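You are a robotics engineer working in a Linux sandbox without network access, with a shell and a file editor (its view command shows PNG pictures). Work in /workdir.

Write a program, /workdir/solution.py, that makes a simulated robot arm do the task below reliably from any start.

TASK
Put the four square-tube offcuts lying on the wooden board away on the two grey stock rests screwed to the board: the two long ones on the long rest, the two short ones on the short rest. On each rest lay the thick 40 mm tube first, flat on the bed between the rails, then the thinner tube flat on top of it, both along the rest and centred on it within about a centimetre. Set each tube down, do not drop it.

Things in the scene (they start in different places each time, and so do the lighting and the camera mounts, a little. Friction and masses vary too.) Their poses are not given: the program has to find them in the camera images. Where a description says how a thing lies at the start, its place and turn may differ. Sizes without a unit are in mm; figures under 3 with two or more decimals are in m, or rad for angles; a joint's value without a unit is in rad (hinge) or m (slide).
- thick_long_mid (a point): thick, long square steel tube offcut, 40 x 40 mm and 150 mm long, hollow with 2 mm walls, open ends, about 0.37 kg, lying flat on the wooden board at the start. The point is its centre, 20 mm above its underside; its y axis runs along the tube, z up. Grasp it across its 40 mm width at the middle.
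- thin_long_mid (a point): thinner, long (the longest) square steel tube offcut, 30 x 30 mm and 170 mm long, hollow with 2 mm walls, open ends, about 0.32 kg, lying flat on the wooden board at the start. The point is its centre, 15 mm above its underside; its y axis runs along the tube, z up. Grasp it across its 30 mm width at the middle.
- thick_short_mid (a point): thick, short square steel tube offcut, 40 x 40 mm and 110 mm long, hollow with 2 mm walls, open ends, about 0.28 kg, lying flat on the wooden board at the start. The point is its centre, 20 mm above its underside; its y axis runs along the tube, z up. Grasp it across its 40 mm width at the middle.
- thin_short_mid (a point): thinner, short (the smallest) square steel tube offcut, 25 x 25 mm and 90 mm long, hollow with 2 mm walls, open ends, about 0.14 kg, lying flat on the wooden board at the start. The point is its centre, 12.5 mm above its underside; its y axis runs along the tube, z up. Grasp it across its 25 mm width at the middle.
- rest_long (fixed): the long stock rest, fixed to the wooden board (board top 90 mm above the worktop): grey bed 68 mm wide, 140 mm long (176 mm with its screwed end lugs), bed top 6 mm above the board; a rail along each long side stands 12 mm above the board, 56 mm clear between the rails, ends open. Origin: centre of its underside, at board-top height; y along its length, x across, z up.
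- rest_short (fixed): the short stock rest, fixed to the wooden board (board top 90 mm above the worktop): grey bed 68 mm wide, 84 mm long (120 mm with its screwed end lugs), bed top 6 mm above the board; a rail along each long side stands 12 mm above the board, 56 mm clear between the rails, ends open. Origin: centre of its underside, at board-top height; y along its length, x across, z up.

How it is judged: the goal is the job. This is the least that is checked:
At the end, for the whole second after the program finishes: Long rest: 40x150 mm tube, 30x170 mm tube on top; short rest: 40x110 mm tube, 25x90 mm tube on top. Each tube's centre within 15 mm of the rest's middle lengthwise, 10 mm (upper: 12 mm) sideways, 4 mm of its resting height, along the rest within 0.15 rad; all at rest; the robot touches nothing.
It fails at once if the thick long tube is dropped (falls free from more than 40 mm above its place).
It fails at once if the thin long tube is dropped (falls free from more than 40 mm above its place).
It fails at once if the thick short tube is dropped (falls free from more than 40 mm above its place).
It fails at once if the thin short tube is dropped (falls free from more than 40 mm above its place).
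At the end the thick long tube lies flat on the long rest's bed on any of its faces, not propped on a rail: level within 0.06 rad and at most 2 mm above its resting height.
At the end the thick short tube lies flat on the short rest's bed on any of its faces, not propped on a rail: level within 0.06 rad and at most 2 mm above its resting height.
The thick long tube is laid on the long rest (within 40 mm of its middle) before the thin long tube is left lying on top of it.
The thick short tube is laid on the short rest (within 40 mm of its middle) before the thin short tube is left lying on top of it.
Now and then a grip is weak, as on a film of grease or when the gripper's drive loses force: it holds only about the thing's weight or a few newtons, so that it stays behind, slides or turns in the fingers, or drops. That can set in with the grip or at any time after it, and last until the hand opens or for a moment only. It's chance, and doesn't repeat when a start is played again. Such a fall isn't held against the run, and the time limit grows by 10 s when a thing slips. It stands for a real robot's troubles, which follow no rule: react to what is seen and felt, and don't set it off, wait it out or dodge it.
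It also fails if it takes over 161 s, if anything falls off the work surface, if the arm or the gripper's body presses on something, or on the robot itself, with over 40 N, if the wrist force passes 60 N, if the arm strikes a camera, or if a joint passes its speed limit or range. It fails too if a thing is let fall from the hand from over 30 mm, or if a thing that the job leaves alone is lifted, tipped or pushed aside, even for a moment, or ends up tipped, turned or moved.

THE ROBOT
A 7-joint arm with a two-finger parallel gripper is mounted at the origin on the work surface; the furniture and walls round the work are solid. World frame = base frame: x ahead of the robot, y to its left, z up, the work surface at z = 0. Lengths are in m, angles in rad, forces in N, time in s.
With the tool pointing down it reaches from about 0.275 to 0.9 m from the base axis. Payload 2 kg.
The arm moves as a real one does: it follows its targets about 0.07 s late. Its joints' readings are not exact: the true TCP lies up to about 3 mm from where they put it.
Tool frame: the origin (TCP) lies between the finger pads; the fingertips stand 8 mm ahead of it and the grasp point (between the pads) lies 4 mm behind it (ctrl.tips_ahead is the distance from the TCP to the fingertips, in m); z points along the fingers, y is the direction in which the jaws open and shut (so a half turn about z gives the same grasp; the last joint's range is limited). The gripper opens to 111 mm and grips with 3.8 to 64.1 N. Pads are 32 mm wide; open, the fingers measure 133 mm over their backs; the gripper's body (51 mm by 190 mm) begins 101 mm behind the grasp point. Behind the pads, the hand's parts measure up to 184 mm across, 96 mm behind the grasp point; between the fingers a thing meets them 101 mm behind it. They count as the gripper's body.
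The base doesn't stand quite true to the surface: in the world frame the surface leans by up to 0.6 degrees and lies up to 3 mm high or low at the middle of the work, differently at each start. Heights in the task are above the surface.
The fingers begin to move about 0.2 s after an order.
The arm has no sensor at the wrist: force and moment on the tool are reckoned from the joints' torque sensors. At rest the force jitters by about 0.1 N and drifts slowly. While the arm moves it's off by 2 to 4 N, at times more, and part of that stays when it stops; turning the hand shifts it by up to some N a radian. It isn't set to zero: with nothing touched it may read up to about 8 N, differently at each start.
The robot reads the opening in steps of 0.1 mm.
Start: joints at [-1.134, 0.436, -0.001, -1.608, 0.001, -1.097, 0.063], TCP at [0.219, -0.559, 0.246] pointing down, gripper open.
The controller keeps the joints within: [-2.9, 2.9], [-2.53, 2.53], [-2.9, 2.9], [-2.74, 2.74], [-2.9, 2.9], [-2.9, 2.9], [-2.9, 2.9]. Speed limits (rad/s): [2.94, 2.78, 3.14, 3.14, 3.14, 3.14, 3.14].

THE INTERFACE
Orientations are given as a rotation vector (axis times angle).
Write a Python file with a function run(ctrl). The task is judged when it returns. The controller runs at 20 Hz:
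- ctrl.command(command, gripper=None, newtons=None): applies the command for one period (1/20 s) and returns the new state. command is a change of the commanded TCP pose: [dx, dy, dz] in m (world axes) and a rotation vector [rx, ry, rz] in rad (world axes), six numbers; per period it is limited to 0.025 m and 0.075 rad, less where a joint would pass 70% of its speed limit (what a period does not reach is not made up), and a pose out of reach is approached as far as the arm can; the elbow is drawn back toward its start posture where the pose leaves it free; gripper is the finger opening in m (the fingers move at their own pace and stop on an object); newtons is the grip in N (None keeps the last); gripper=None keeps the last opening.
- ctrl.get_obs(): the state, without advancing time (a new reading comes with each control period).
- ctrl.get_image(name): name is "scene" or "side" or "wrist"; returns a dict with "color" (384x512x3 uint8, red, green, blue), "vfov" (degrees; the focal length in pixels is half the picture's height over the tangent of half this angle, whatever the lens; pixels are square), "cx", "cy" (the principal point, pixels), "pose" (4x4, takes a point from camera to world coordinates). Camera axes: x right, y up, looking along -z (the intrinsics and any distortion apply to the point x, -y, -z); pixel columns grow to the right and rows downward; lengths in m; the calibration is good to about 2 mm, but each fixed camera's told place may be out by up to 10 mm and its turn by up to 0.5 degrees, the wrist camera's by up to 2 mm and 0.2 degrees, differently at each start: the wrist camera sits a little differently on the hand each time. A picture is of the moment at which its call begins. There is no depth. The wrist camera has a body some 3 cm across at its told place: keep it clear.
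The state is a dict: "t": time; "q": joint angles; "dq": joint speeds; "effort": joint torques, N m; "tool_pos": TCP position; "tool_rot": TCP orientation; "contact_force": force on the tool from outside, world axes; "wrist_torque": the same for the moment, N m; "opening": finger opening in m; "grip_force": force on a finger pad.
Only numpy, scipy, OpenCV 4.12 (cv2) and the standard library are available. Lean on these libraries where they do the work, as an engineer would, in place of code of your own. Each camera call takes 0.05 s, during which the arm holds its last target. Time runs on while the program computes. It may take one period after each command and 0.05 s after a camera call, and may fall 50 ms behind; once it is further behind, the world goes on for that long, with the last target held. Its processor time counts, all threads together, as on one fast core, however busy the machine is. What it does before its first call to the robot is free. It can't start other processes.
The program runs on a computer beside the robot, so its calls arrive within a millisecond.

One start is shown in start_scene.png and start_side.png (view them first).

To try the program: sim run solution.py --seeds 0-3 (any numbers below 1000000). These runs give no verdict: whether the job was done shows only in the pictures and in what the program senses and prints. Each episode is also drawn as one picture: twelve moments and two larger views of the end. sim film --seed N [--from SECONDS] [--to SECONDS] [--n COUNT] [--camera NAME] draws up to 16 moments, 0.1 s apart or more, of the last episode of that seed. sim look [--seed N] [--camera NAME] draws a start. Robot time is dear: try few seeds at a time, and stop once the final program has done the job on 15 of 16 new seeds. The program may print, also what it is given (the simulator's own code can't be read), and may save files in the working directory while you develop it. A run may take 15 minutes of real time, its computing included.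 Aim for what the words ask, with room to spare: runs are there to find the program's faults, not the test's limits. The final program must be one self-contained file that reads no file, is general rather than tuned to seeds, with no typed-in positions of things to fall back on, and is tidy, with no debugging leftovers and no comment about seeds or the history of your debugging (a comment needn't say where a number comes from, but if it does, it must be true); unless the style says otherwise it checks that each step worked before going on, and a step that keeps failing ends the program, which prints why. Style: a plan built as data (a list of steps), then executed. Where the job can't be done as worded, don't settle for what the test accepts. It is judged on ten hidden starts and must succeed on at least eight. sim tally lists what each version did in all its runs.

View /workdir/start_scene.png

View /workdir/start_side.png

```bash
cd /workdir; ls -la; sim --help; nproc; python3 -c "import cv2,scipy,numpy;print(cv2.__version__,scipy.__version__,numpy.__version__)"
```

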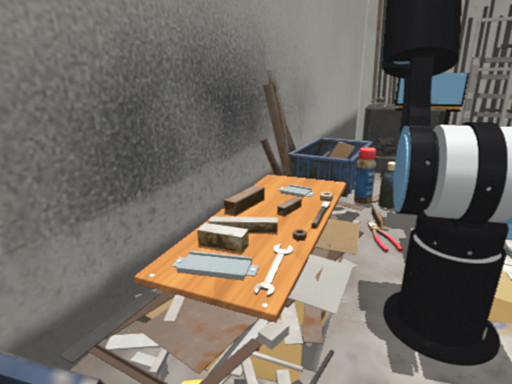

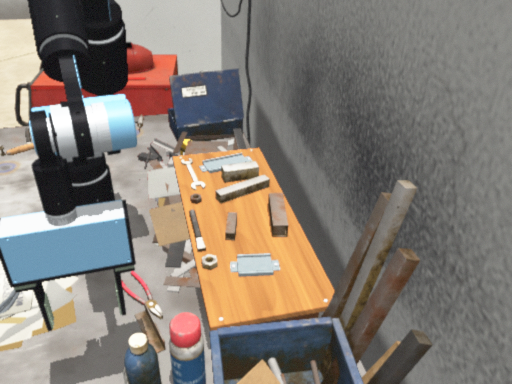

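```text
total 576
drwxr-xr-x  3 agent agent   4096 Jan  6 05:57 .
drwxr-xr-x 23 root  root    4096 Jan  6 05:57 ..
drwxr-xr-x  2 agent agent   4096 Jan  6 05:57 pics
-rw-r--r--  1 agent agent 261126 Jan  1  1970 start_scene.png
-rw-r--r--  1 agent agent 312797 Jan  1  1970 start_side.png
usage: sim [-h] {run,look,film,tally} ...

positional arguments:
  {run,look,film,tally}

options:
  -h, --help            show this help message and exit
4
4.12.0 1.16.1 2.3.5
```

```bash
cd /workdir; for c in run look film tally; do sim $c --help; done; sim look --seed 1; sim look --seed 2 --camera side; sim look --seed 3 --camera wrist; ls pics
```

```text
usage: sim run [-h] [--seeds SEEDS] [--film] program

positional arguments:
  program

options:
  -h, --help     show this help message and exit
  --seeds SEEDS
  --film
usage: sim look [-h] [--seed SEED] [--camera CAMERA]

options:
  -h, --help       show this help message and exit
  --seed SEED
  --camera CAMERA
usage: sim film [-h] [--seed SEED] [--from START] [--to STOP] [--n N]
                [--camera CAMERA]

options:
  -h, --help       show this help message and exit
  --seed SEED
  --from START
  --to STOP
  --n N
  --camera CAMERA
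usage: sim tally [-h] [program]

positional arguments:
  program

options:
  -h, --help  show this help message and exit
picture: /workdir/pics/look_1.png
picture: /workdir/pics/look_2.png
picture: /workdir/pics/look_3.png
look_1.png
look_2.png
look_3.png
```

View /workdir/pics/look_1.png

View /workdir/pics/look_2.png

View /workdir/pics/look_3.png

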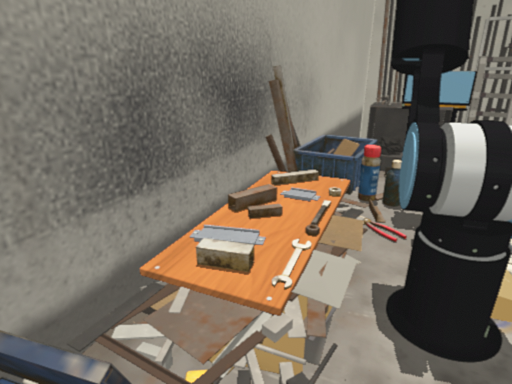

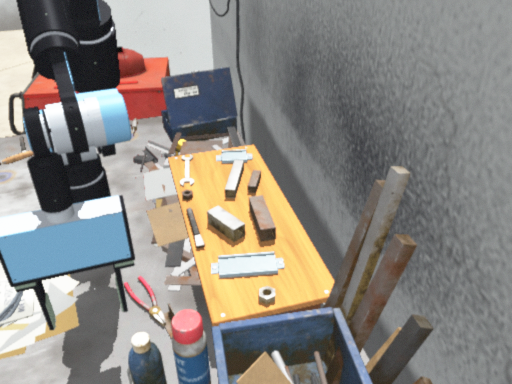

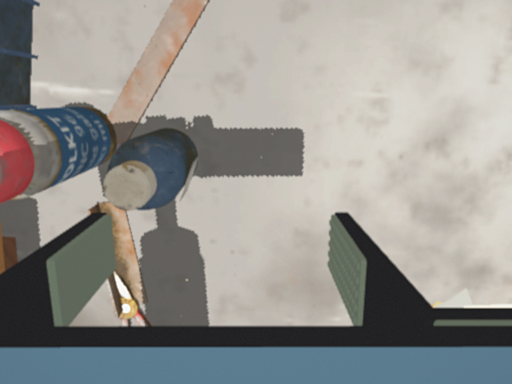

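```bash
cd /workdir; mkdir -p dev; cat > probe.py <<'E'
import numpy as np, pickle, cv2
np.set_printoptions(precision=4,suppress=True)
def run(ctrl):
    o=ctrl.get_obs(); print(o, ctrl.tips_ahead, [a for a in dir(ctrl) if a[0]!='_'])
    d={}
    for n in ['scene','side','wrist']:
        im=ctrl.get_image(n); d[n]=im
        print(n,{k:v for k,v in im.items() if k!='color'})
    d['obs']=o
    pickle.dump(d,open('dev/p0.pkl','wb'))
E
sim run probe.py --seeds 0; ls dev pics
```

```text
seed 0: ran (1.45 s)
  peaks (forces smoothed over 0.04 s; joint_speed as a share of its limit): {'wrist_N': 0.02, 'joint_speed': 0.0}
  printed:
    {'t': 0.0, 'q': array([-1.1336,  0.4363, -0.0011, -1.609 ,  0.0007, -1.0971,  0.063 ]), 'dq': array([-0.001 , -0.0004, -0.0008, -0.    ,  0.0003,  0.0013,  0.0003]), 'effort': array([ -2.1303, -47.5471,  -3.9452,  16.741 ,  -1.6159,   0.6449,
             0.1366]), 'tool_pos': array([ 0.2185, -0.5584,  0.2462]), 'tool_rot': array([-2.5942,  1.7709,  0.001 ]), 'contact_force': array([ 2.187 ,  2.9639, -4.8855]), 'wrist_torque': array([ 0.4865, -0.1432,  0.1295]), 'grip_force': 0.0, 'opening': 0.11114199999999999} 0.008 ['MotionError', 'command', 'get_image', 'get_obs', 'tips_ahead']
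    scene {'vfov': 60.105231622972966, 'cx': 255.30830875528912, 'cy': 193.5302142013433, 'pose': array([[-0.7833,  0.2011, -0.5883, -0.0816],
           [-0.621 , -0.2963,  0.7256,  0.6034],
           [-0.0283,  0.9337,  0.357 ,  0.4641],
           [ 0.    ,  0.    ,  0.    ,  1.    ]])}
    side {'vfov': 43.08252469864724, 'cx': 254.73335206012672, 'cy': 192.88508690973842, 'pose': array([[ 0.9995,  0.0062,  0.0306,  0.5146],
           [ 0.0219,  0.5573, -0.83  , -1.1415],
           [-0.0222,  0.8303,  0.5569,  0.868 ],
           [ 0.    ,  0.    ,  0.    ,  1.    ]])}
    wrist {'vfov': 51.3590370424659, 'cx': 255.30425298085422, 'cy': 191.9952365579731, 'pose': array([[-0.9315,  0.3538,  0.0838,  0.2283],
           [-0.3636, -0.9061, -0.2163, -0.6337],
           [-0.0006, -0.232 ,  0.9727,  0.4355],
           [ 0.    ,  0.    ,  0.    ,  1.    ]])}
1 run
dev:
p0.pkl

pics:
look_1.png
look_2.png
look_3.png
```

```bash
cd /workdir; cat > dev/g.py <<'E'
import numpy as np,pickle,cv2
from scipy.spatial.transform import Rotation as R
np.set_printoptions(precision=4,suppress=True)
d=pickle.load(open('dev/p0.pkl','rb'))
def bp(im,u,v,z):
    f=192/np.tan(np.radians(im['vfov'])/2)
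    r=im['pose'][:3,:3]@np.array([(u-im['cx'])/f,-(v-im['cy'])/f,-1]);o=im['pose'][:3,3]
    return o+r*(z-o[2])/r[2]
for p in [(137,277),(277,316),(347,181),(270,175)]: print(bp(d['scene'],*p,.09))
for p in [(173,156),(260,148),(334,295),(210,326)]: print(bp(d['side'],*p,.09))
o=d['obs'];T=np.eye(4);T[:3,:3]=R.from_rotvec(o['tool_rot']).as_matrix();T[:3,3]=o['tool_pos']
print(T);print(np.linalg.inv(T)@d['wrist']['pose'])
for n,p in [('side',(405,185)),('side',(407,255)),('side',(185,320))]: print(bp(d[n],*p,.3),bp(d[n],*p,.2))
cv2.imwrite('dev/a.png',np.hstack([cv2.resize(d[n]['color'][...,::-1],None,fx=2,fy=2,interpolation=cv2.INTER_CUBIC) for n in ['scene','side']]))
E
python3 dev/g.py
```

View /workdir/dev/a.png

```text
[0.4438 0.327  0.09  ]
[0.1646 0.254  0.09  ]
[ 0.3492 -0.428   0.09  ]
[ 0.6088 -0.3374  0.09  ]
[0.2003 0.237  0.09  ]
[0.4835 0.286  0.09  ]
[ 0.6533 -0.3828  0.09  ]
[ 0.3911 -0.4696  0.09  ]
[[ 0.3643 -0.9313 -0.0002  0.2185]
 [-0.9313 -0.3643  0.0008 -0.5584]
 [-0.0009 -0.0001 -1.      0.2462]
 [ 0.      0.      0.      1.    ]]
[[-0.0007  0.9729  0.2312  0.0735]
 [ 1.      0.0005  0.0006  0.0183]
 [ 0.0005  0.2312 -0.9729 -0.1894]
 [ 0.      0.      0.      1.    ]]
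[ 0.8019 -0.2685  0.3   ] [ 0.8524 -0.1148  0.2   ]
[ 0.7533 -0.4923  0.3   ] [ 0.7953 -0.3779  0.2   ]
[ 0.3853 -0.6395  0.3   ] [ 0.3625 -0.5511  0.2   ]
```

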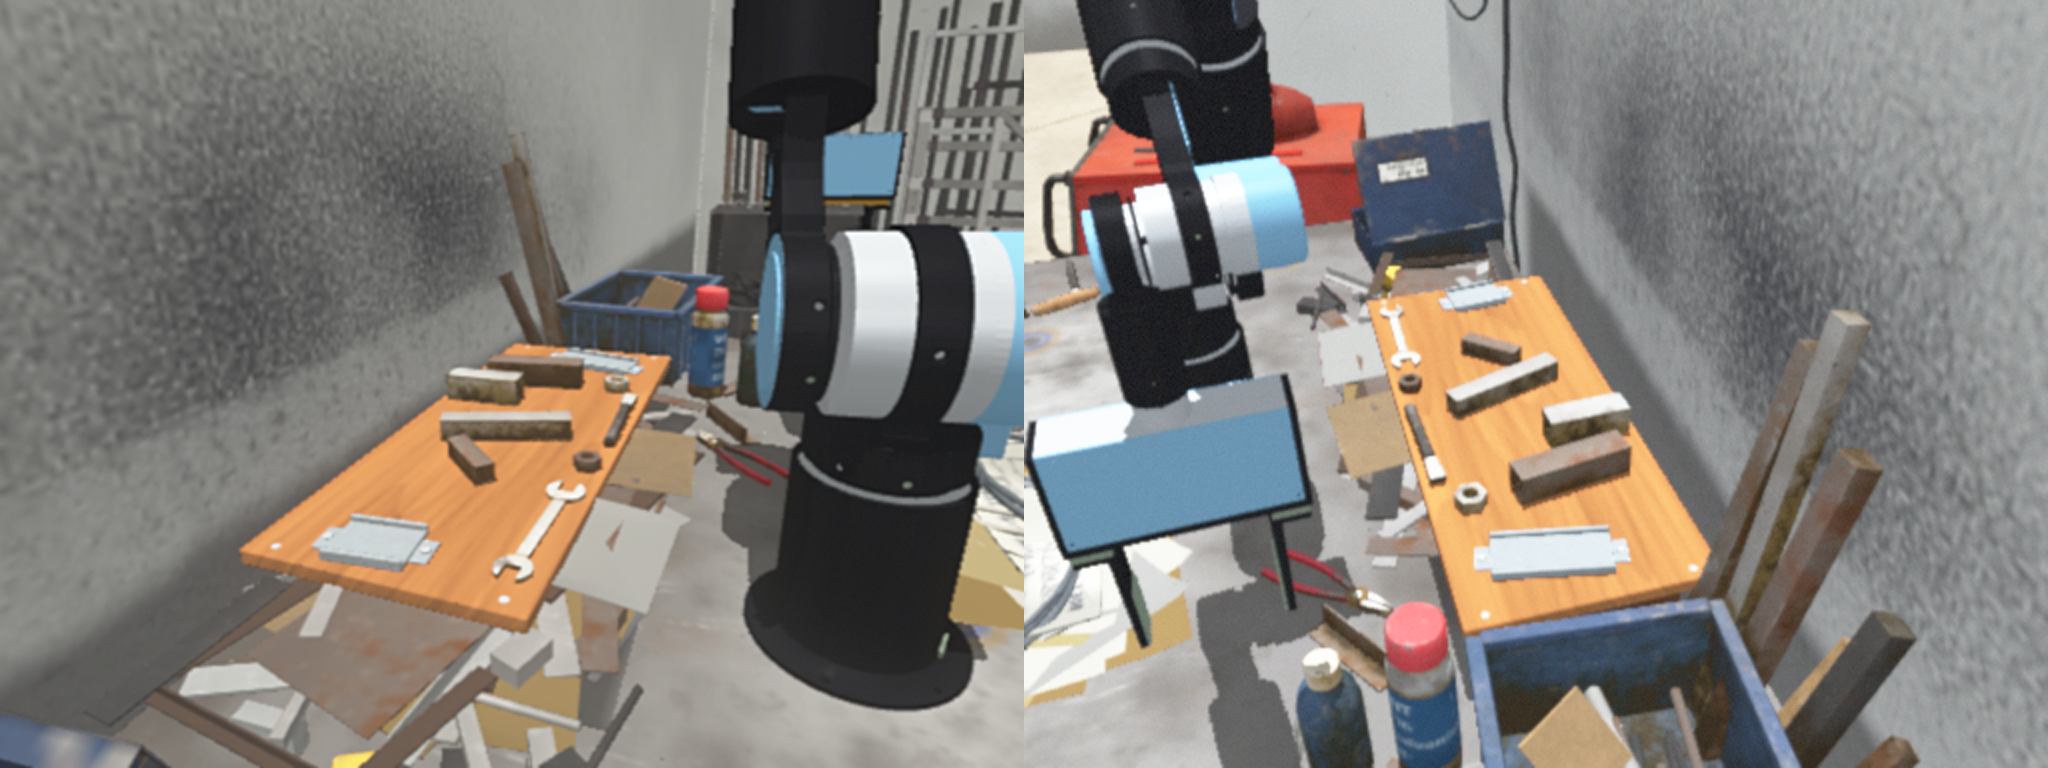

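```bash
cd /workdir; cat > probe.py <<'E'
import numpy as np, pickle, cv2, time, os
from scipy.spatial.transform import Rotation as R
np.set_printoptions(precision=4,suppress=True)
def down(yaw): return R.from_euler('z',yaw)*R.from_euler('x',np.pi)
def run(ctrl):
    d={'ims':[],'log':[]}
    for n in ['scene','side']: d[n]=ctrl.get_image(n)
    def move(p,yaw,v=.3):
        o=ctrl.get_obs();p0=o['tool_pos'];r0=R.from_rotvec(o['tool_rot'])
        dp=np.array(p)-p0;dr=(down(yaw)*r0.inv()).as_rotvec()
        n=int(max(np.linalg.norm(dp)/v,np.linalg.norm(dr)/1.0,.25)*1.57*20)
        s=np.diff(.5-.5*np.cos(np.linspace(0,np.pi,n+1)))
        for k in s: d['log'].append(ctrl.command(np.r_[dp,dr]*k))
        for k in range(6): o=ctrl.command(np.zeros(6)); d['log'].append(o)
        print(round(o['t'],2),o['tool_pos']-p,(down(yaw)*R.from_rotvec(o['tool_rot']).inv()).as_rotvec(),o['q'],o['contact_force'])
    def shot():
        im=ctrl.get_image('wrist');im['obs']=ctrl.get_obs();d['ims'].append(im)
    move([.219,-.559,.40],-1.2)
    for p in [(.47,-.30,.40),(.42,-.07,.40),(.36,.16,.40),(.36,.18,.27),(.40,.02,.27),(.44,-.14,.27),(.48,-.30,.27)]:
        move(p,.26);shot()
    d['scene2']=ctrl.get_image('scene');d['side2']=ctrl.get_image('side')
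    k=0
    while os.path.exists(f'dev/s{k}.pkl'):k+=1
    pickle.dump(d,open(f'dev/s{k}.pkl','wb'))
E
sim run probe.py --seeds 0-2; ls dev pics
cat > dev/show.py <<'E'
import sys,pickle,cv2,numpy as np
d=pickle.load(open(sys.argv[1],'rb'))
ims=[i['color'][...,::-1] for i in d['ims']+[d['scene2'],d['side2']]]
while len(ims)%3: ims.append(ims[0]*0)
cv2.imwrite(sys.argv[2],np.vstack([np.hstack(ims[i:i+3]) for i in range(0,len(ims),3)]))
E
for k in 0 1 2; do python3 dev/show.py dev/s$k.pkl dev/a$k.png; done
```

```text
seed 0: ran (12.9 s)
  peaks (forces smoothed over 0.04 s; joint_speed as a share of its limit): {'wrist_N': 1.82, 'joint_speed': 0.25}
  printed:
    1.2 [ 0.0002 -0.0002  0.0004] [ 0.001   0.0005 -0.0001] [-1.1516  0.3441  0.0258 -1.361  -0.0088 -1.4356  0.0737] [ 2.7331  3.212  -5.3246]
    3.75 [-0.0006 -0.0009  0.    ] [ 0.001  -0.0004  0.001 ] [-0.6888  0.228   0.2414 -1.5176 -0.0559 -1.4026 -0.7031] [-8.0249 -1.9225 -5.662 ]
    5.3 [-0.0001 -0.0002 -0.0007] [-0.0017 -0.001   0.002 ] [-0.2776 -0.0121  0.2019 -1.7956  0.0041 -1.3589 -0.3346] [-7.5624 -2.2899 -5.3213]
    6.85 [ 0.0006 -0.0002  0.0004] [0.0008 0.001  0.0002] [ 0.2045 -0.09    0.2921 -1.8672  0.0252 -1.3602  0.2305] [-7.4229 -1.264  -5.4338]
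    7.85 [0.0002 0.0004 0.001 ] [-0.0004  0.0018 -0.0006] [ 0.3764  0.0387  0.1933 -2.0715 -0.0094 -1.0304  0.3138] [-5.8086 -1.092  -5.9106]
    9.05 [-0.0003  0.0012 -0.0012] [ 0.0008 -0.002  -0.0038] [ 0.2105  0.0834 -0.0657 -2.0309  0.0058 -1.0295 -0.1217] [-7.3637 -2.5551 -5.4244]
    10.25 [0.0006 0.0006 0.0004] [-0.001   0.0008 -0.0001] [-0.0774  0.2138 -0.1729 -1.878   0.0433 -1.0528 -0.5279] [-7.0149 -2.7252 -4.516 ]
    11.45 [ 0.0003 -0.0002  0.0004] [ 0.0012 -0.     -0.0003] [-0.3881  0.3883 -0.1405 -1.6349  0.0577 -1.1219 -0.8036] [-8.1719 -2.2398 -6.3785]
seed 1: ran (12.9 s)
  peaks (forces smoothed over 0.04 s; joint_speed as a share of its limit): {'wrist_N': 1.82, 'joint_speed': 0.25}
  printed:
    1.2 [0.     0.0001 0.0002] [ 0.0004  0.0002 -0.0001] [-1.1515  0.3439  0.0256 -1.3618 -0.0087 -1.4356  0.0736] [ 0.1556 -2.3809 -0.8554]
    3.75 [-0.0006 -0.0008 -0.    ] [ 0.0011 -0.0005  0.001 ] [-0.6887  0.228   0.2414 -1.5178 -0.056  -1.4025 -0.7029] [ 1.7651  4.334  -1.568 ]
    5.3 [-0.0001 -0.0002 -0.0007] [-0.0017 -0.001   0.0019] [-0.2775 -0.012   0.2019 -1.7956  0.0041 -1.3589 -0.3346] [ 2.1082  3.9188 -0.275 ]
    6.85 [ 0.0006 -0.0003  0.0004] [0.0008 0.001  0.0002] [ 0.2046 -0.09    0.2921 -1.8672  0.0252 -1.3602  0.2305] [ 2.5012  4.1963 -1.1858]
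    7.85 [0.0002 0.0004 0.001 ] [-0.0004  0.0018 -0.0006] [ 0.3764  0.0387  0.1933 -2.0715 -0.0094 -1.0304  0.3138] [ 1.9045  3.8256 -0.8215]
    9.05 [-0.0003  0.0012 -0.0012] [ 0.0008 -0.002  -0.0038] [ 0.2105  0.0834 -0.0657 -2.0309  0.0058 -1.0295 -0.1218] [ 1.4491  4.0092 -1.4733]
    10.25 [0.0006 0.0006 0.0004] [-0.0009  0.0008 -0.0001] [-0.0774  0.2138 -0.1729 -1.878   0.0433 -1.0527 -0.5279] [ 1.7844  2.8264 -1.9442]
    11.45 [ 0.0003 -0.0002  0.0004] [ 0.0012 -0.     -0.0003] [-0.3881  0.3883 -0.1405 -1.6349  0.0577 -1.1219 -0.8036] [ 2.2726  3.0037 -1.517 ]
seed 2: ran (12.96 s, 0.06 s of it while the program computed)
  peaks (forces smoothed over 0.04 s; joint_speed as a share of its limit): {'wrist_N': 1.82, 'joint_speed': 0.25}
  printed:
    1.26 [0.     0.0001 0.0002] [ 0.0004  0.0002 -0.0001] [-1.1515  0.3439  0.0256 -1.3618 -0.0087 -1.4356  0.0736] [-0.2995 -1.5729 -3.377 ]
    3.81 [-0.0006 -0.0008 -0.    ] [ 0.001  -0.0005  0.001 ] [-0.6887  0.228   0.2414 -1.5178 -0.056  -1.4025 -0.7029] [-0.0094  0.3721 -3.7211]
    5.36 [-0.0001 -0.0002 -0.0007] [-0.0017 -0.001   0.002 ] [-0.2775 -0.012   0.2019 -1.7956  0.0041 -1.3589 -0.3346] [-0.8367  1.2033 -4.1962]
    6.91 [ 0.0006 -0.0002  0.0004] [0.0008 0.001  0.0002] [ 0.2046 -0.09    0.2921 -1.8672  0.0252 -1.3602  0.2305] [-0.7143  1.4184 -4.6522]
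    7.91 [0.0002 0.0004 0.001 ] [-0.0004  0.0018 -0.0006] [ 0.3764  0.0387  0.1933 -2.0715 -0.0094 -1.0304  0.3138] [-1.1864  0.9137 -5.3979]
    9.11 [-0.0003  0.0012 -0.0012] [ 0.0008 -0.002  -0.0038] [ 0.2105  0.0834 -0.0657 -2.0309  0.0058 -1.0295 -0.1217] [-0.1609  1.0049 -4.6745]
    10.31 [0.0006 0.0006 0.0004] [-0.0009  0.0008 -0.0001] [-0.0774  0.2138 -0.1729 -1.878   0.0433 -1.0528 -0.5279] [-0.5383  0.6155 -5.3298]
    11.51 [ 0.0003 -0.0002  0.0004] [ 0.0012 -0.     -0.0003] [-0.3881  0.3883 -0.1405 -1.6349  0.0577 -1.1219 -0.8036] [-1.2492  0.4895 -4.0375]
seed 0 drawn, picture: /workdir/pics/film_4_0.png
seed 1 drawn, picture: /workdir/pics/film_4_1.png
seed 2 drawn, picture: /workdir/pics/film_4_2.png
3 run
dev:
a.png
g.py
p0.pkl
s0.pkl
s1.pkl
s2.pkl

pics:
film_4_0.png
film_4_1.png
film_4_2.png
look_1.png
look_2.png
look_3.png
```

View /workdir/dev/a0.png

View /workdir/dev/a1.png

View /workdir/dev/a2.png

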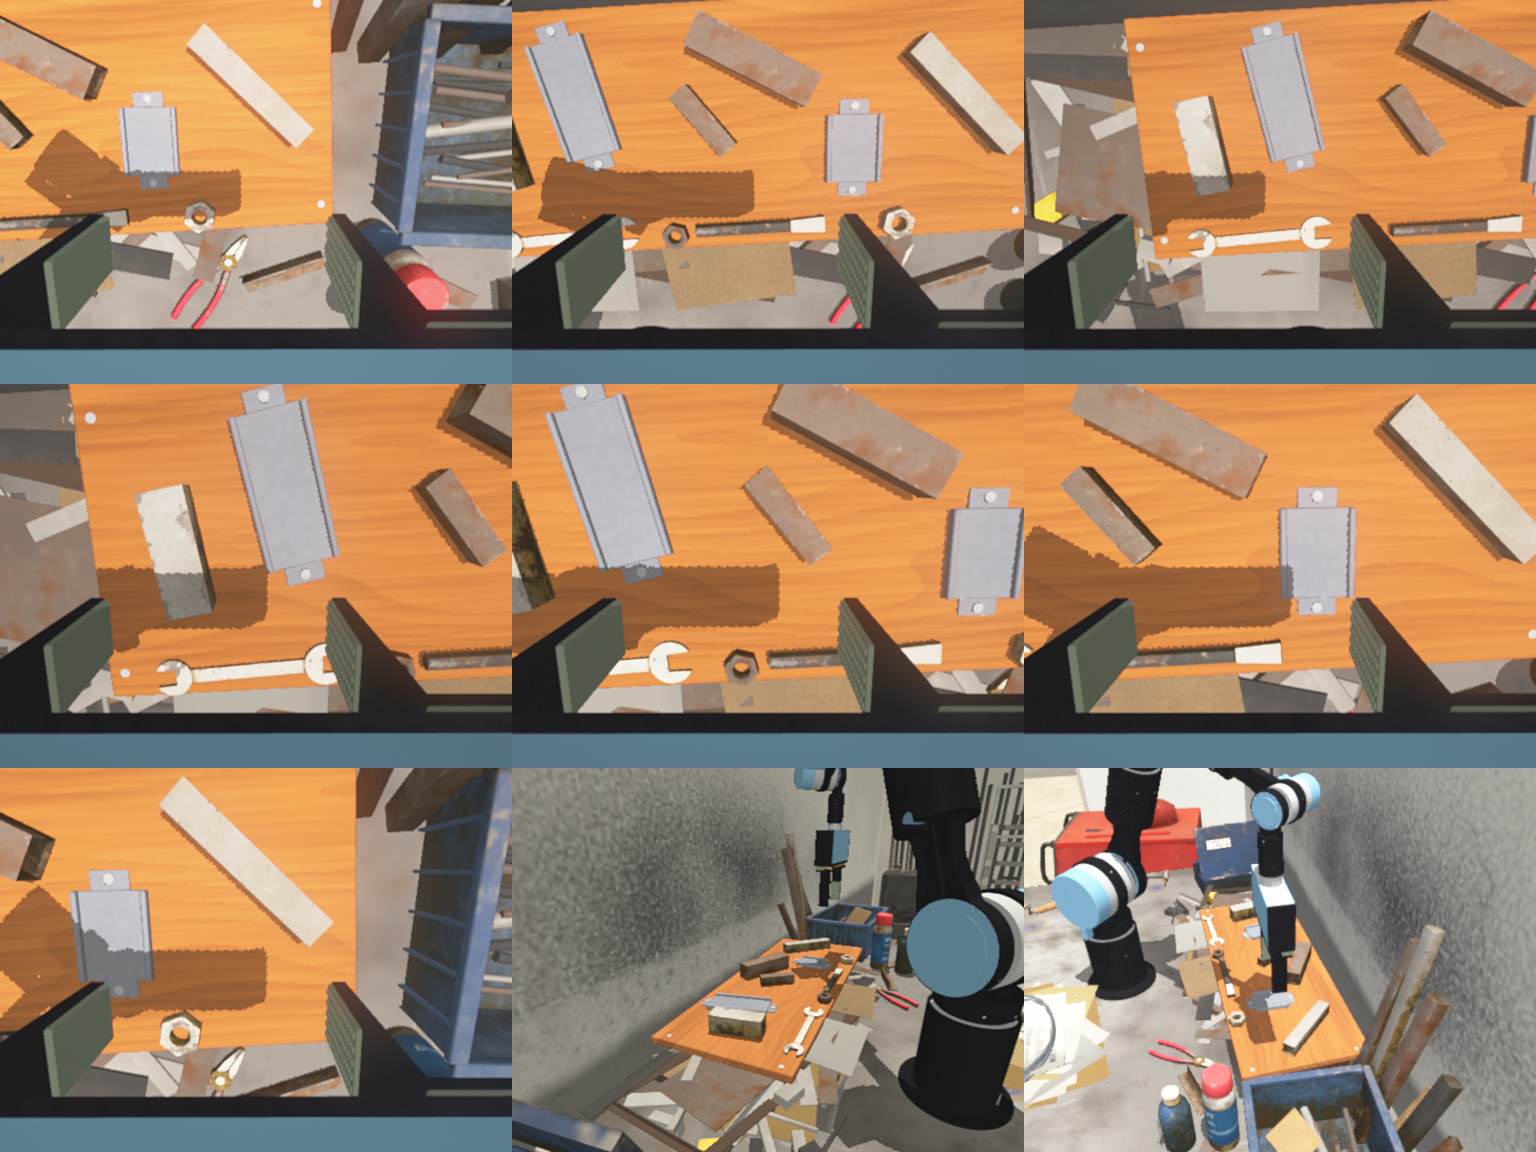

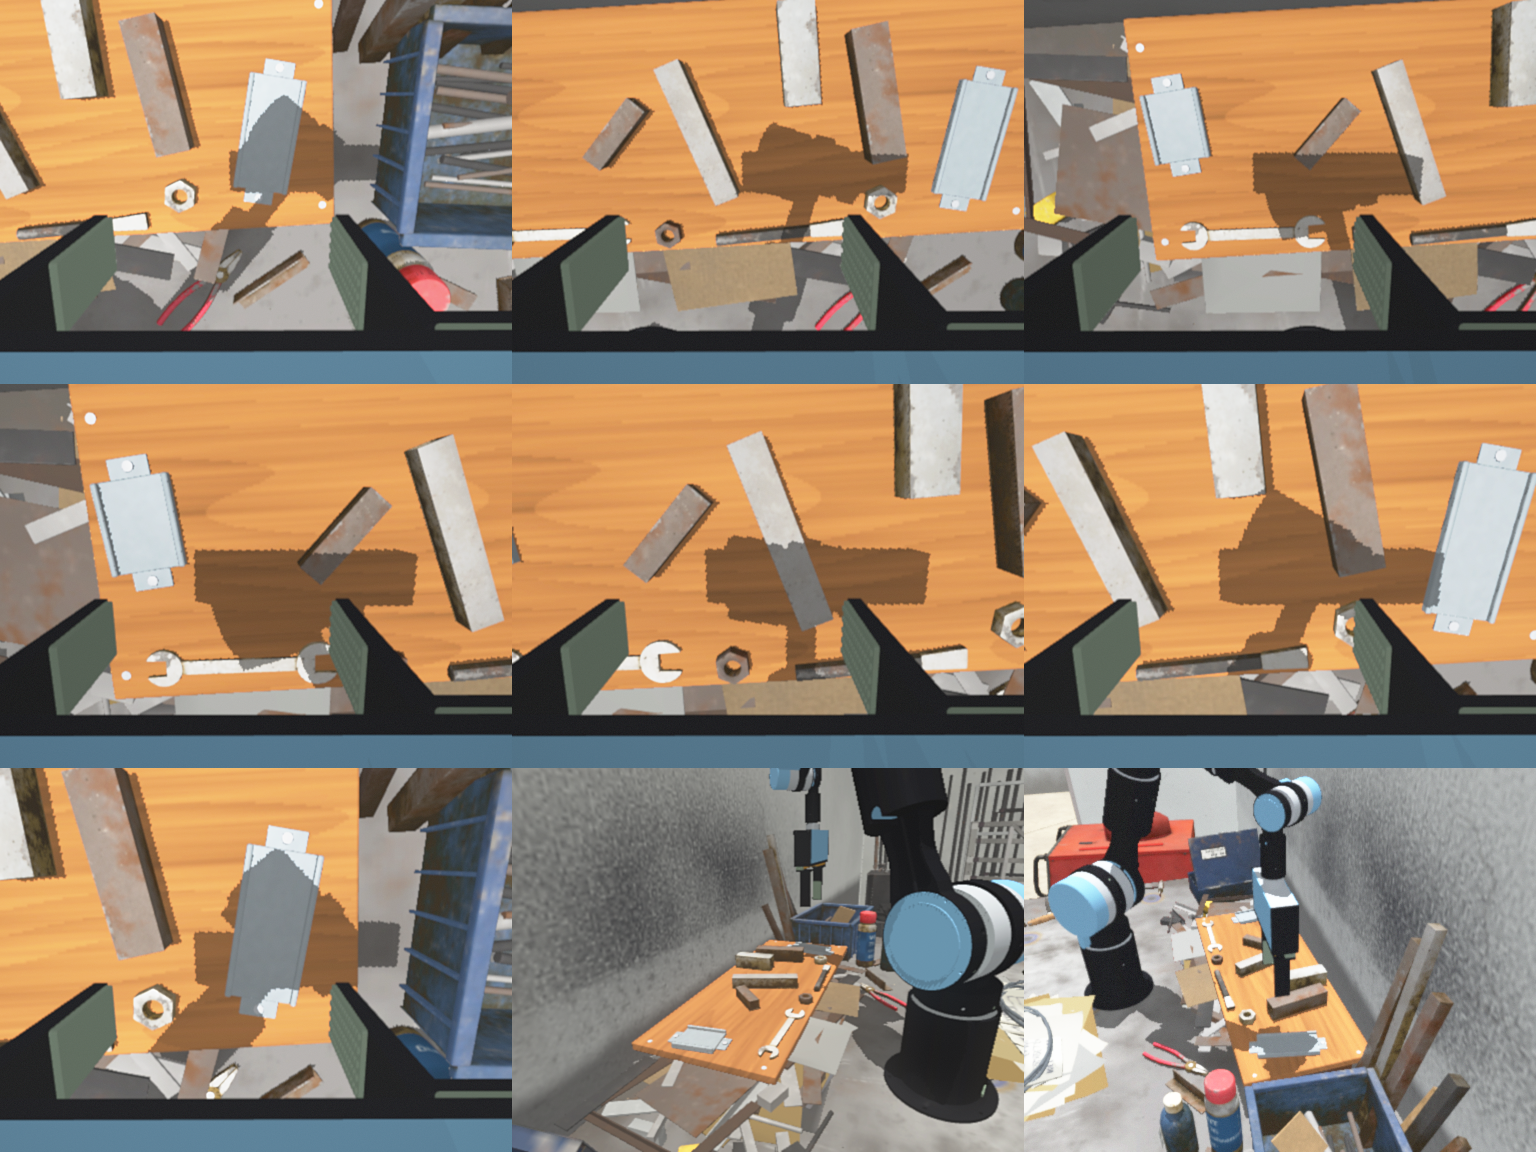

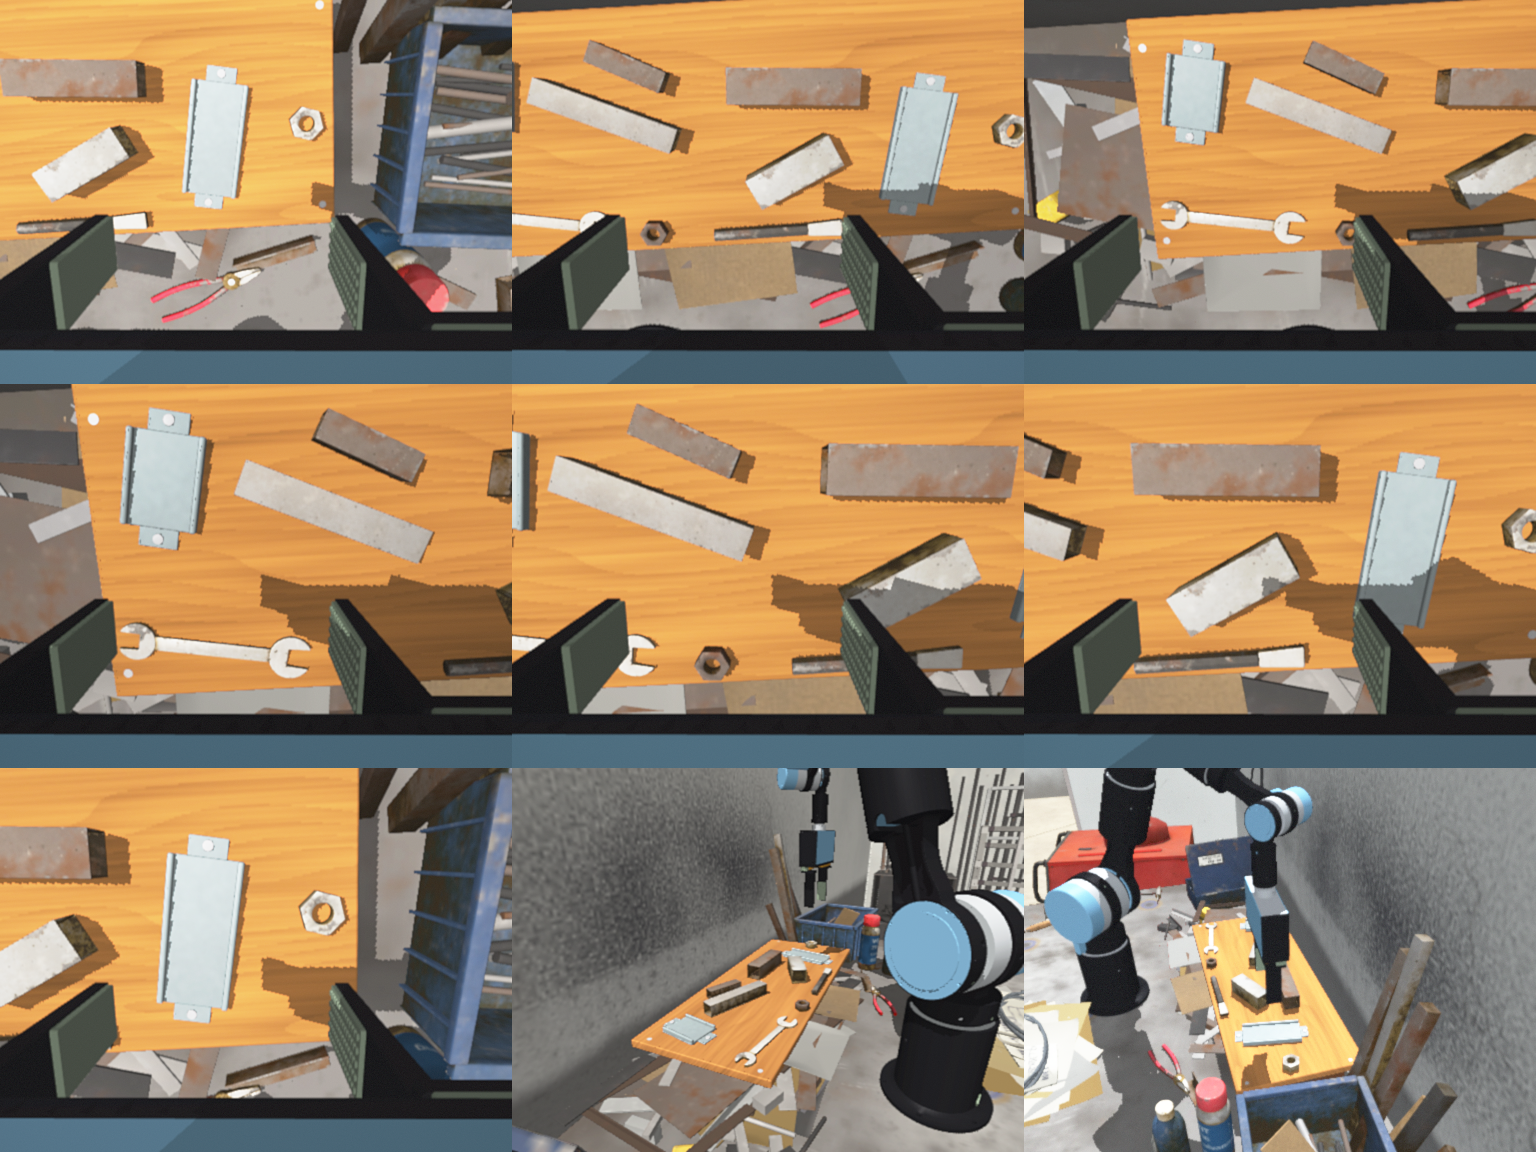

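```bash
cd /workdir; cat > dev/f.py <<'E'
import pickle,cv2,numpy as np
rows=[]
for k,i in [(0,1),(0,3),(1,5),(2,4)]:
    im=pickle.load(open(f'dev/s{k}.pkl','rb'))['ims'][i]['color']
    c=im.astype(np.float32)
    s=(c[...,0]-c[...,2])/(c[...,0]+12)
    h=(c[...,0]-c[...,1])/(c[...,0]+12)
    rows.append(np.hstack([im[...,::-1],cv2.applyColorMap(np.clip(s*300,0,255).astype('u1'),cv2.COLORMAP_TURBO),cv2.applyColorMap(np.clip(h*500,0,255).astype('u1'),cv2.COLORMAP_TURBO)])[:330])
cv2.imwrite('dev/a.png',np.vstack(rows))
im=pickle.load(open(f'dev/s1.pkl','rb'))['ims'][5]['color']
cv2.imwrite('dev/b.png',cv2.resize(im[:260,:400,::-1],None,fx=4,fy=4,interpolation=cv2.INTER_NEAREST))
E
python3 dev/f.py
```

View /workdir/dev/a.png

View /workdir/dev/b.png

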